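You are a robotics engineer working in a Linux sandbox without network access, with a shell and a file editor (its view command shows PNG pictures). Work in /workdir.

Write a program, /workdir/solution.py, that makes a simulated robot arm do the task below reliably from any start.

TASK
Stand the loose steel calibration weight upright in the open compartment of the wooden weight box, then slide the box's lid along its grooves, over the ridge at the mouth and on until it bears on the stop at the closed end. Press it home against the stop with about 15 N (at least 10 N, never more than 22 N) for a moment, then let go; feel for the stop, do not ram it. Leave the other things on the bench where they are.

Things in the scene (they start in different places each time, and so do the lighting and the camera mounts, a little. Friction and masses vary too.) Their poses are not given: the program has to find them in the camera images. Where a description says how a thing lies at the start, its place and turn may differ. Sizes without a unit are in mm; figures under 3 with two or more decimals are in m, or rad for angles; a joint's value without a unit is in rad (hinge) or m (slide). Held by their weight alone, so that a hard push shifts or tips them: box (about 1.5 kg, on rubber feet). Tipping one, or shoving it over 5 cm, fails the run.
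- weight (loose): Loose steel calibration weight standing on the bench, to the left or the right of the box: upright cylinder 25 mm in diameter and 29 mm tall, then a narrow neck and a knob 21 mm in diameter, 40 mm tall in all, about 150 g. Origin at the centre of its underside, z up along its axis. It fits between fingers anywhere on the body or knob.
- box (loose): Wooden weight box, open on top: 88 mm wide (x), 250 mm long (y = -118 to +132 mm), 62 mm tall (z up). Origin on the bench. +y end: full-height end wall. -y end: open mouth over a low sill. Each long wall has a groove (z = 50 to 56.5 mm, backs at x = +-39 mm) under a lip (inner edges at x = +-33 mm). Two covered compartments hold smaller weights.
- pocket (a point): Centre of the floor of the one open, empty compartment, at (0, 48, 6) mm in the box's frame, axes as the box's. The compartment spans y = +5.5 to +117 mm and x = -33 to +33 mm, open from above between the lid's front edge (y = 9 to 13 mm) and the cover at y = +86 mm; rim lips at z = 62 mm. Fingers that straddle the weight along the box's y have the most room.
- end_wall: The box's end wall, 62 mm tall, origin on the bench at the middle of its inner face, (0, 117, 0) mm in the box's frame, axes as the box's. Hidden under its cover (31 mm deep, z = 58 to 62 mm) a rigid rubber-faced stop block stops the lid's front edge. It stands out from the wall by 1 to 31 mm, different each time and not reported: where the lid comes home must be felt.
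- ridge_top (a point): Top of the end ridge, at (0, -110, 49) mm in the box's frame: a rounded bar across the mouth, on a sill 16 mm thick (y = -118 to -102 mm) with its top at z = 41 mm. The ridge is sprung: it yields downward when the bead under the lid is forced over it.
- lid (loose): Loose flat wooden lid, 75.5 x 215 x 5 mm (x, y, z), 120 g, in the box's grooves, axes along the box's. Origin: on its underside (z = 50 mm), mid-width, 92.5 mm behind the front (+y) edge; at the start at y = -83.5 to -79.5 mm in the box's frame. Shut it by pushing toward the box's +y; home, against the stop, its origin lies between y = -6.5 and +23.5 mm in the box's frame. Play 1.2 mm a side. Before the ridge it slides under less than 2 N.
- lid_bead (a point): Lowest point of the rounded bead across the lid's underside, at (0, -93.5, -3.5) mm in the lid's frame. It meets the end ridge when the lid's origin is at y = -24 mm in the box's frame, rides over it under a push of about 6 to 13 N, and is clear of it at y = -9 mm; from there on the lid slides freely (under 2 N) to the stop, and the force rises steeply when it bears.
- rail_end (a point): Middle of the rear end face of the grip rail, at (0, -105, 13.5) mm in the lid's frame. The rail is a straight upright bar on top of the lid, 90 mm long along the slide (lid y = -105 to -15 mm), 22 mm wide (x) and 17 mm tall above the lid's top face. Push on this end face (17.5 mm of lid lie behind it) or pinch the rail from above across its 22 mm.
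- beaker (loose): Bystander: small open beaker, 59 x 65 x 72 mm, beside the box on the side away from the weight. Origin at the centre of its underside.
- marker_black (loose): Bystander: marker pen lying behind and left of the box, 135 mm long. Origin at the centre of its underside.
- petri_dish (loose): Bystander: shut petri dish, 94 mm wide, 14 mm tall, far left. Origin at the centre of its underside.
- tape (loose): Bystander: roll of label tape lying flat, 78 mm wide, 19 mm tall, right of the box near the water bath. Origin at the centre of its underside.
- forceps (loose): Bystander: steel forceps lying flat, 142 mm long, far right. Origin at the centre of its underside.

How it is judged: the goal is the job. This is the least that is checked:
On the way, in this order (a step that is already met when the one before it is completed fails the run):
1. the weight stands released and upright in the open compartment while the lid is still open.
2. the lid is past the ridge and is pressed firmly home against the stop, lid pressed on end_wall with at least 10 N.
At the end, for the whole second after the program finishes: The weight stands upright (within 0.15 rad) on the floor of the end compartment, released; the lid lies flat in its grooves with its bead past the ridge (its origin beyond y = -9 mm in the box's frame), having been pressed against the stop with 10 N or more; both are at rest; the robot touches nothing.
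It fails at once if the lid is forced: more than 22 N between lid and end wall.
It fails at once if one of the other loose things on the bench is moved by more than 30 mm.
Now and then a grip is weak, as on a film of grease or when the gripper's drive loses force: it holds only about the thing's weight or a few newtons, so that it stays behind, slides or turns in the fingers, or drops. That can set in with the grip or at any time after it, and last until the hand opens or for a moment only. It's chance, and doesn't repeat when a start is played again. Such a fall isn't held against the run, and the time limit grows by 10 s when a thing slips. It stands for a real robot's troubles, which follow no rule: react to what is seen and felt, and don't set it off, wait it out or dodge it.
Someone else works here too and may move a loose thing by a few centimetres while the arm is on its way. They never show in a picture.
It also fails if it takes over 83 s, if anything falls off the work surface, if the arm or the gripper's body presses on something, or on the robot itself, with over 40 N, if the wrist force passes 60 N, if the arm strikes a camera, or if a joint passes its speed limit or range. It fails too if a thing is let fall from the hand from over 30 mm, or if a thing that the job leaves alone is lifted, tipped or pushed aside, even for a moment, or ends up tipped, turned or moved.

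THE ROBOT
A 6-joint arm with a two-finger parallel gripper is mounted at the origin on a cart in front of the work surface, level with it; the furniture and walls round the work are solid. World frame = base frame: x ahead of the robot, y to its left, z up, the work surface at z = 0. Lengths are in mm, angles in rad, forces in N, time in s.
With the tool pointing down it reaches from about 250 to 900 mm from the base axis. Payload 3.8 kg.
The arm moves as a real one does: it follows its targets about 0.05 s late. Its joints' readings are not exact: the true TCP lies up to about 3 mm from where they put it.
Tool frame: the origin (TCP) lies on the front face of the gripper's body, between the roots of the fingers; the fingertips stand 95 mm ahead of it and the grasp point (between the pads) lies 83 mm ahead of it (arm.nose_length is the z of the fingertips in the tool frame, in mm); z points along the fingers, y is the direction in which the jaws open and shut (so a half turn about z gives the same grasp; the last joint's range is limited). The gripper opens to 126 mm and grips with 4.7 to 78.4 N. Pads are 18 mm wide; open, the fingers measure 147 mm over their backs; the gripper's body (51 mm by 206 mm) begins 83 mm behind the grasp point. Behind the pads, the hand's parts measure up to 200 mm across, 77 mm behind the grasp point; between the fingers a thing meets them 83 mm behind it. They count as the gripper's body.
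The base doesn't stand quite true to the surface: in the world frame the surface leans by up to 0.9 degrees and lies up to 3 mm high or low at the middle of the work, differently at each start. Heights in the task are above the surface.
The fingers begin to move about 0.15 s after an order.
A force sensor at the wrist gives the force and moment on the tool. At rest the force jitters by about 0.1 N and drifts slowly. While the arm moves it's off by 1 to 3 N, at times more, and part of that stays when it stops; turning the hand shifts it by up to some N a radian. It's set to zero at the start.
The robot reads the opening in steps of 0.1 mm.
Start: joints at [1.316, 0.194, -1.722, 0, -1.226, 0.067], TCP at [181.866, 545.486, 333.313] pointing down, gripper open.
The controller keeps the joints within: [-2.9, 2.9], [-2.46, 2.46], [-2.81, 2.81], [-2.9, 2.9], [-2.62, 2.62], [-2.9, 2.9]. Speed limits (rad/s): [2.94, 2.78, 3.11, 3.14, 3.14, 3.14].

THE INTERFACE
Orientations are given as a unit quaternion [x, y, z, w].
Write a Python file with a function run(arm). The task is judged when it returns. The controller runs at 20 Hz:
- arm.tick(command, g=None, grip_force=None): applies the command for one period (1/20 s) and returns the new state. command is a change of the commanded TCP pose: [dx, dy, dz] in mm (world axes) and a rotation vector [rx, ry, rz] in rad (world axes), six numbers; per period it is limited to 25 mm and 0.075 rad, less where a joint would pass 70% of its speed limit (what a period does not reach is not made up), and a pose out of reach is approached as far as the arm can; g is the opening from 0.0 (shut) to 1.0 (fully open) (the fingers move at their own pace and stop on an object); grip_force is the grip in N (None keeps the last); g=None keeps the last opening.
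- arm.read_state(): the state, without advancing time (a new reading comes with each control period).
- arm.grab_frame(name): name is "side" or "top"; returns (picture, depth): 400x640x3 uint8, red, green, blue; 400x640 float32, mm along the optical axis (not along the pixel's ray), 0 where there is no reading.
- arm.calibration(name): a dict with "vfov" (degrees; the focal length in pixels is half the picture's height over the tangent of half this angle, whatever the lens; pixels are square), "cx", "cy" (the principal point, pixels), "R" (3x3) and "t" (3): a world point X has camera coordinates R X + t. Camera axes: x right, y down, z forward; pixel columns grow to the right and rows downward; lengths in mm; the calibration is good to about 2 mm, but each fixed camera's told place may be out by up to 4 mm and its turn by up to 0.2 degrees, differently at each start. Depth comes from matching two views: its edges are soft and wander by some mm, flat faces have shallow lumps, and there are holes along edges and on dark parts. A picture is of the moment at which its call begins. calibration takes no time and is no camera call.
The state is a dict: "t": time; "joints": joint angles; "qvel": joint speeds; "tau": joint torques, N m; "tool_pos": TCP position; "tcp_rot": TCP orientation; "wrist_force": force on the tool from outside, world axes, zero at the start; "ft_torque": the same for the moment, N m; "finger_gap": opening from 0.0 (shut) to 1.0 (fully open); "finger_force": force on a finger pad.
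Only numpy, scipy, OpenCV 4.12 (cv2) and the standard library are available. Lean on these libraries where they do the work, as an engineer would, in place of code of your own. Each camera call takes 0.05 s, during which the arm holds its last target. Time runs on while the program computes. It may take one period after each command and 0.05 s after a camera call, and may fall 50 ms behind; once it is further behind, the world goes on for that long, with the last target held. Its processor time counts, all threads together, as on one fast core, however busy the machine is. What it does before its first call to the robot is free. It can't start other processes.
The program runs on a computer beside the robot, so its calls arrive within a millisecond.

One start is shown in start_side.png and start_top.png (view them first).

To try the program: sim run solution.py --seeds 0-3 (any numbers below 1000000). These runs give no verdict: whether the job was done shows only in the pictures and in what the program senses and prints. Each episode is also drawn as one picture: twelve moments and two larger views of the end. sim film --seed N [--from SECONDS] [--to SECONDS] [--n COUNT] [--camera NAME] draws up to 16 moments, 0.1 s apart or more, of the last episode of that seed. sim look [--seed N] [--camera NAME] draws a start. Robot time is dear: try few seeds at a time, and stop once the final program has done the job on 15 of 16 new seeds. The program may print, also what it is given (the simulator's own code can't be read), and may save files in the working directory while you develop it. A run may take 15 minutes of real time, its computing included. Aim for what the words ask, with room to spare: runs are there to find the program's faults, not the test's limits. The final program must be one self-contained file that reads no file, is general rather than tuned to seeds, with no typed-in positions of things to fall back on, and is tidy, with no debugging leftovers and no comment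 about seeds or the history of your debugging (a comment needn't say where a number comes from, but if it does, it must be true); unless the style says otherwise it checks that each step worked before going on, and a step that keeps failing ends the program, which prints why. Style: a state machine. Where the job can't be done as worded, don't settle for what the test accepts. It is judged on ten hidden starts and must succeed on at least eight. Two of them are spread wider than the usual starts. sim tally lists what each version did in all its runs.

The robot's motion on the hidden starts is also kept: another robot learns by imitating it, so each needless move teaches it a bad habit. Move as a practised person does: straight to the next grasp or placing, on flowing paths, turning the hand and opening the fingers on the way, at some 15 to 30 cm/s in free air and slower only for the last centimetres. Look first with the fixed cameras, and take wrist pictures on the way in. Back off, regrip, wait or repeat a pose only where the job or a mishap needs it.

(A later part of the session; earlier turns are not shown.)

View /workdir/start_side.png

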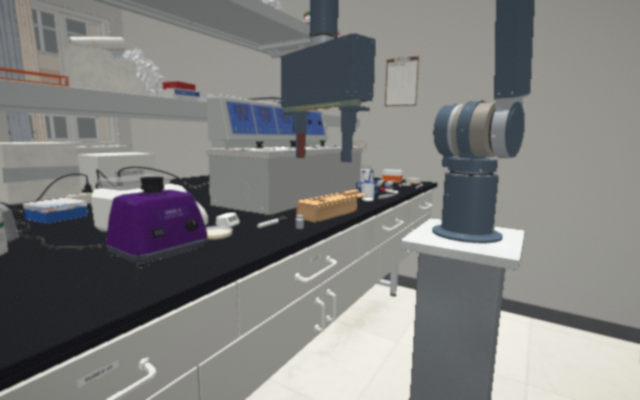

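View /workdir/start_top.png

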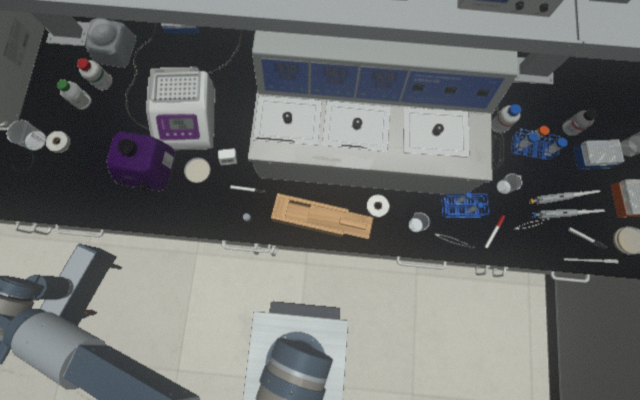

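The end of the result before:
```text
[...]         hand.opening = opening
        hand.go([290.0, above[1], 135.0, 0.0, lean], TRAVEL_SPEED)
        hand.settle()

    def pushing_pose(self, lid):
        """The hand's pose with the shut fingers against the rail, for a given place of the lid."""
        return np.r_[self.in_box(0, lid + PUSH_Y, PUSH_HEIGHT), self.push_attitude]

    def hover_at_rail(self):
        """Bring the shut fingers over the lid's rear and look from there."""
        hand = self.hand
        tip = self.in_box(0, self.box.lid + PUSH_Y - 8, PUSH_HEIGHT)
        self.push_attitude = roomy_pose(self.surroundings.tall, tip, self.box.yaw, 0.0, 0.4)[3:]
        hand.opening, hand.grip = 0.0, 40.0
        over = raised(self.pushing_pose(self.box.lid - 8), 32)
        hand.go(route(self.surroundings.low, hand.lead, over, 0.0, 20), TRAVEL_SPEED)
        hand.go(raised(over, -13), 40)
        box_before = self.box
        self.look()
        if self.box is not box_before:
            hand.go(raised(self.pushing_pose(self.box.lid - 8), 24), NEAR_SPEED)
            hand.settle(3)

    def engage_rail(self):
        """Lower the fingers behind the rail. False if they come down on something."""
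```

```bash
cd /workdir && sim run solution.py --seeds 104-109
```

```text
seed 104: ran (20.85 s, 0.05 s of it while the program computed)
  peaks (forces smoothed over 0.04 s; joint_speed as a share of its limit): {'wrist_N': 14.91, 'joint_speed': 0.36}
  printed:
     10.4 s  weight set down, +1.7 mm from the expected height
     18.6 s  lid pressed home at y = 9.3 mm with 14.6 N
     19.6 s  done
seed 105: ran (21.86 s, 0.06 s of it while the program computed)
  peaks (forces smoothed over 0.04 s; joint_speed as a share of its limit): {'wrist_N': 13.8, 'joint_speed': 0.35}; upsets: ['weight was moved 29 mm at 3.7 s']
  printed:
      4.3 s  the weight is 30 mm from where it was
     11.6 s  weight set down, -1.6 mm from the expected height
     19.6 s  lid pressed home at y = 6.4 mm with 13.3 N
     20.6 s  done
seed 106: ran (20.96 s, 0.06 s of it while the program computed)
  peaks (forces smoothed over 0.04 s; joint_speed as a share of its limit): {'wrist_N': 16.04, 'joint_speed': 0.32}
  printed:
      9.5 s  weight set down, +1.8 mm from the expected height
     18.7 s  lid pressed home at y = 17.1 mm with 13.2 N
     19.7 s  done
seed 107: ran (22.3 s, 0.05 s of it while the program computed)
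  peaks (forces smoothed over 0.04 s; joint_speed as a share of its limit): {'wrist_N': 16.13, 'joint_speed': 0.36}
  printed:
     10.3 s  weight set down, +2.0 mm from the expected height
     20.1 s  lid pressed home at y = 21.7 mm with 13.8 N
     21.0 s  done
seed 108: ran (18.1 s)
  peaks (forces smoothed over 0.04 s; joint_speed as a share of its limit): {'wrist_N': 15.24, 'joint_speed': 0.28}; upsets: ['weight was moved 27 mm at 0.9 s']
  printed:
      1.6 s  the weight is 27 mm from where it was
      7.2 s  weight set down, +1.0 mm from the expected height
     15.8 s  lid pressed home at y = 11.3 mm with 12.7 N
     16.8 s  done
seed 109: ran (20.4 s)
  peaks (forces smoothed over 0.04 s; joint_speed as a share of its limit): {'wrist_N': 15.22, 'joint_speed': 0.3}
  printed:
      9.9 s  weight set down, +3.0 mm from the expected height
     18.1 s  lid pressed home at y = 8.4 mm with 14.8 N
     19.1 s  done
seed 104 drawn, picture: /workdir/pics/film_67_104.png
seed 105 drawn, picture: /workdir/pics/film_67_105.png
seed 106 drawn, picture: /workdir/pics/film_67_106.png
seed 107 drawn, picture: /workdir/pics/film_67_107.png
seed 108 drawn, picture: /workdir/pics/film_67_108.png
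seed 109 drawn, picture: /workdir/pics/film_67_109.png
6 run
```

```bash
cd /workdir && sim run solution.py --seeds 110-115
```

```text
seed 110: ran (19.61 s, 0.06 s of it while the program computed)
  peaks (forces smoothed over 0.04 s; joint_speed as a share of its limit): {'wrist_N': 14.16, 'joint_speed': 0.17}
  printed:
      7.3 s  weight set down, +0.6 mm from the expected height
     17.3 s  lid pressed home at y = 23.2 mm with 14.1 N
     18.3 s  done
seed 111: ran (21.56 s, 0.06 s of it while the program computed)
  peaks (forces smoothed over 0.04 s; joint_speed as a share of its limit): {'wrist_N': 13.66, 'joint_speed': 0.3}
  printed:
      9.5 s  weight set down, +3.5 mm from the expected height
     19.3 s  lid pressed home at y = 17.2 mm with 12.0 N
     20.3 s  done
seed 112: ran (33.38 s, 0.43 s of it while the program computed)
  peaks (forces smoothed over 0.04 s; joint_speed as a share of its limit): {'wrist_N': 13.27, 'joint_speed': 0.36}
  printed:
      0.0 s  the weight is under the lid's overhang or too near it
     11.2 s  the weight has slipped from the fingers (opening 0.5 mm)
     18.9 s  the box or its lid is not where it was
     21.2 s  weight set down, +0.5 mm from the expected height
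     23.3 s  the box or its lid is not where it was
     31.1 s  lid pressed home at y = 17.6 mm with 12.8 N
     32.1 s  done
seed 113: ran (19.41 s, 0.06 s of it while the program computed)
  peaks (forces smoothed over 0.04 s; joint_speed as a share of its limit): {'wrist_N': 14.44, 'joint_speed': 0.29}
  printed:
      7.2 s  weight set down, +2.3 mm from the expected height
     17.2 s  lid pressed home at y = 23.0 mm with 13.3 N
     18.1 s  done
seed 114: ran (19.2 s)
  peaks (forces smoothed over 0.04 s; joint_speed as a share of its limit): {'wrist_N': 14.41, 'joint_speed': 0.33}
  printed:
      9.9 s  weight set down, +1.7 mm from the expected height
     16.9 s  lid pressed home at y = -0.6 mm with 13.9 N
     17.9 s  done
seed 115: ran (18.7 s, 0.05 s of it while the program computed)
  peaks (forces smoothed over 0.04 s; joint_speed as a share of its limit): {'wrist_N': 14.19, 'joint_speed': 0.28}
  printed:
      6.8 s  weight set down, +1.3 mm from the expected height
     16.4 s  lid pressed home at y = 20.8 mm with 13.6 N
     17.4 s  done
seed 110 drawn, picture: /workdir/pics/film_73_110.png
seed 111 drawn, picture: /workdir/pics/film_73_111.png
seed 112 drawn, picture: /workdir/pics/film_73_112.png
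seed 113 drawn, picture: /workdir/pics/film_73_113.png
seed 114 drawn, picture: /workdir/pics/film_73_114.png
seed 115 drawn, picture: /workdir/pics/film_73_115.png
6 run
```

```bash
cd /workdir && python3 -c "
import cv2,glob,numpy as np
ims=[]
for s in range(100,116):
    f=glob.glob('pics/film_*_%d.png'%s)[-1]; im=cv2.imread(f)
    c=im[675+130:675+330,600+190:600+440].copy()
    c=cv2.resize(c,None,fx=1.5,fy=1.5,interpolation=cv2.INTER_CUBIC);cv2.putText(c,str(s),(4,18),0,0.6,(0,255,255),2);ims.append(c)
cv2.imwrite('a.png',np.vstack([np.hstack(ims[i:i+4]) for i in range(0,16,4)]))
"; sim film --seed 112 --from 0 --to 26 --n 16 --camera top; sim tally | tail -3
```

View /workdir/a.png

```text
picture: /workdir/pics/part_1_112.png
version 9, dev.py: 3 runs, on seeds 27-29; peak wrist force 17 N, highest fall 66 mm, largest shift of a thing to be left alone 4 mm
version 10, dev.py: 10 runs, on seeds 30-39; peak wrist force 26 N, highest fall 0 mm, largest shift of a thing to be left alone 0 mm
version 11, solution.py as it stands: 16 runs, on seeds 100-115; peak wrist force 16 N, highest fall 0 mm, largest shift of a thing to be left alone 0 mm
```

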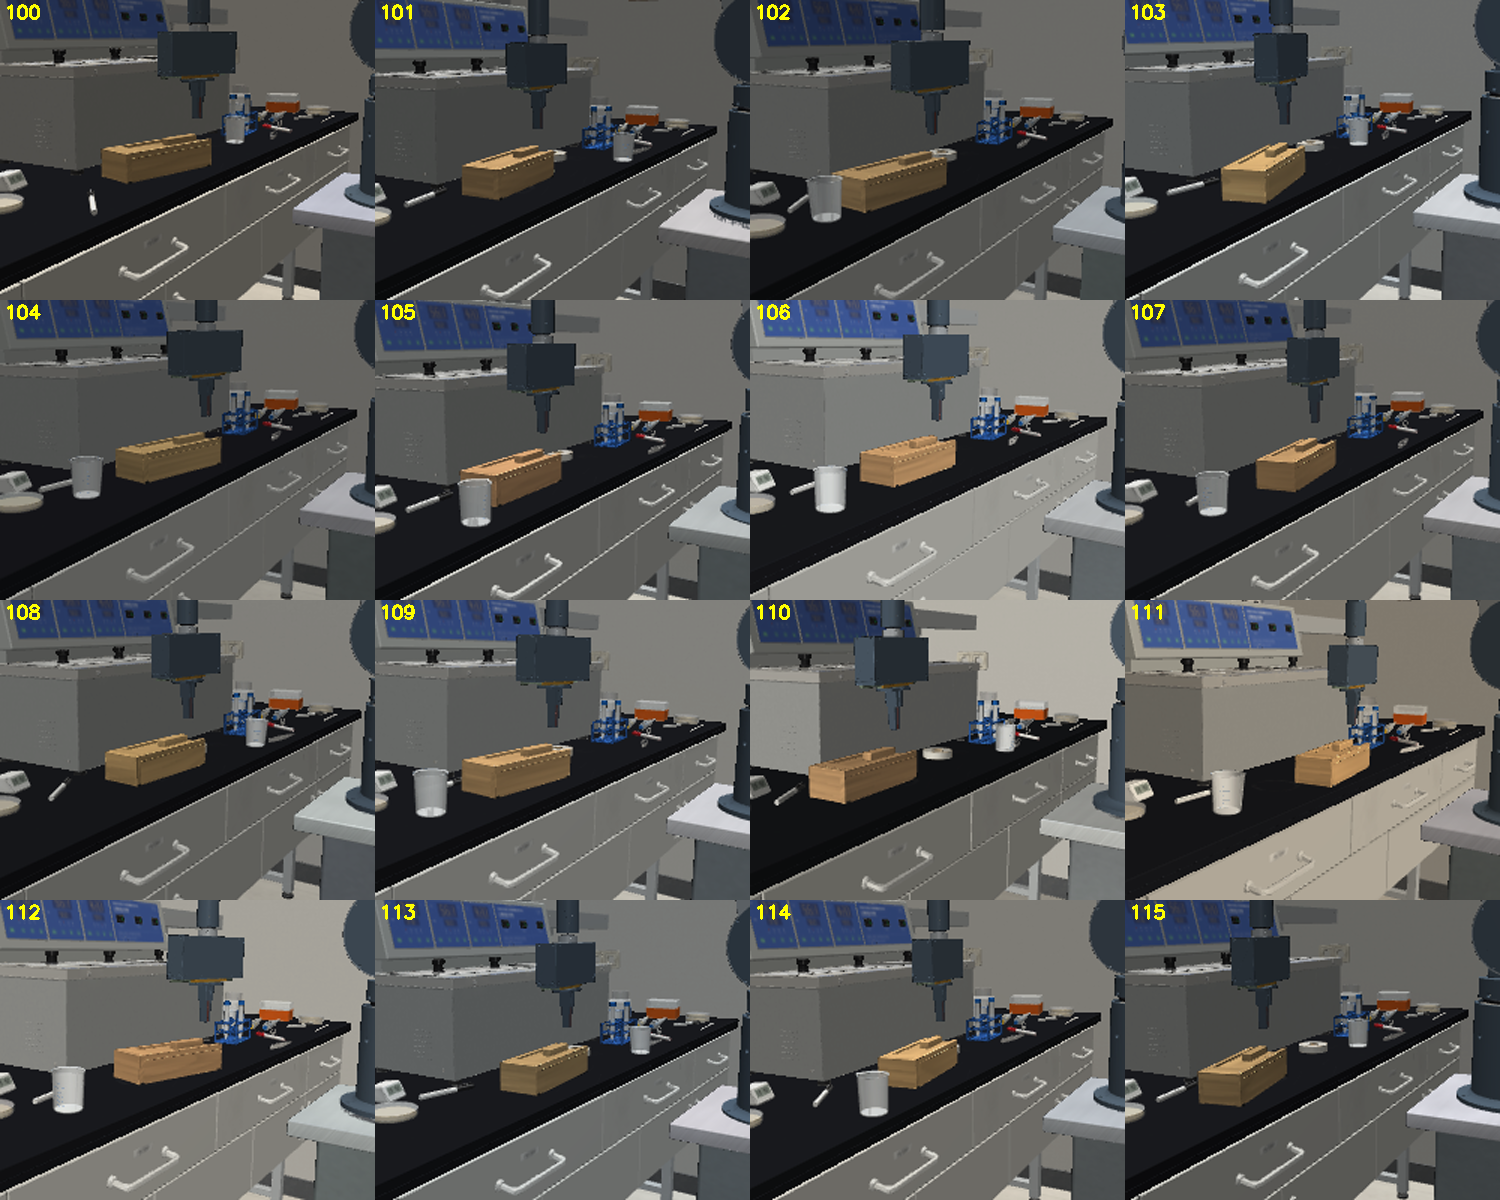

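View /workdir/pics/part_1_112.png

```bash
cd /workdir && python3 -m pyflakes solution.py 2>&1 | head; grep -n -i -E "seed|debug|open\(|pickle|TODO" solution.py; sim look --seed 112 --camera top
```

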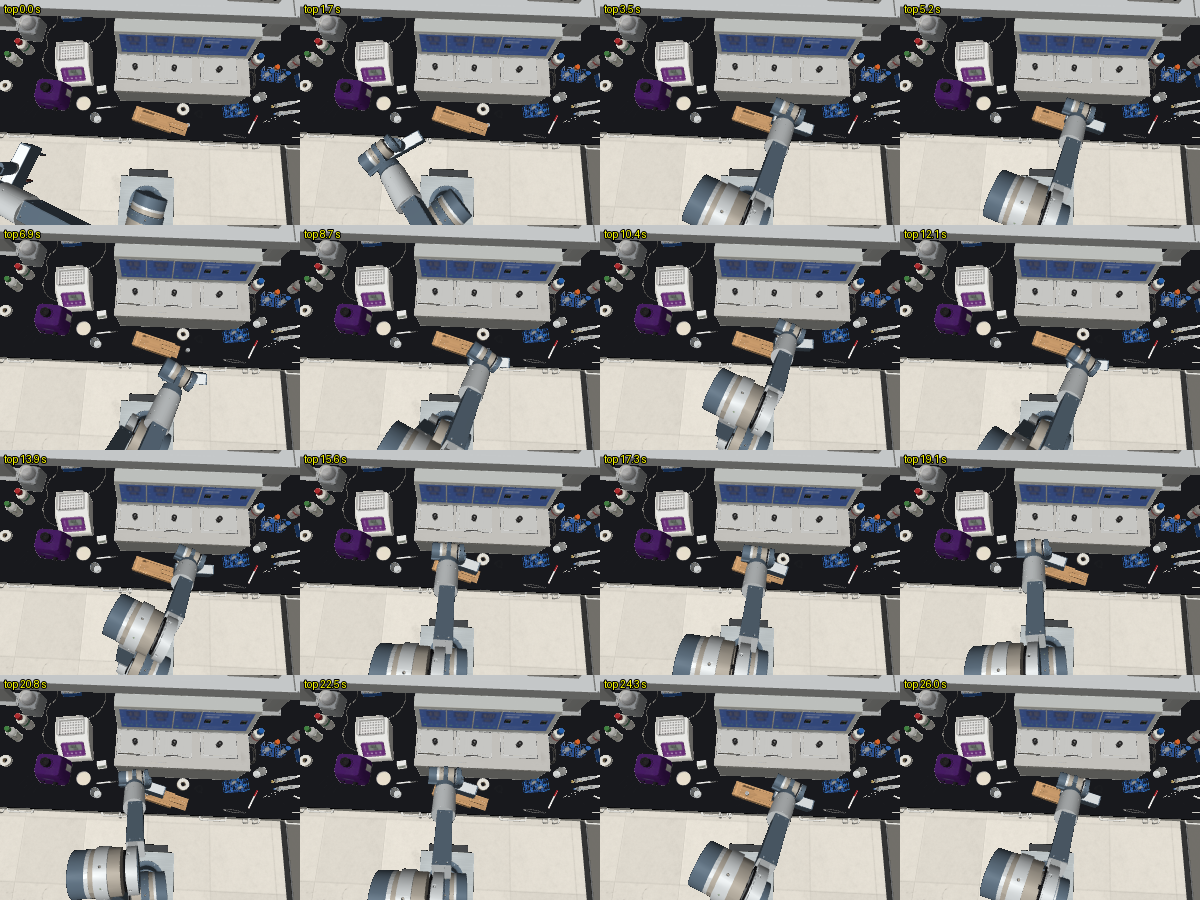

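```text
697:    def lid_is_open(self):
708:            hang = GRASP_HEIGHT if self.lid_is_open() else HIGH_GRASP_HEIGHT
844:        if self.lid_is_open() and (self.weight is None or to_box(self.box, self.weight.place)[1] < BOX_MOUTH):
917:        if not self.lid_is_open():
938:        if not self.lid_is_open():
942:    def reopen(self):
picture: /workdir/pics/look_3.png
```

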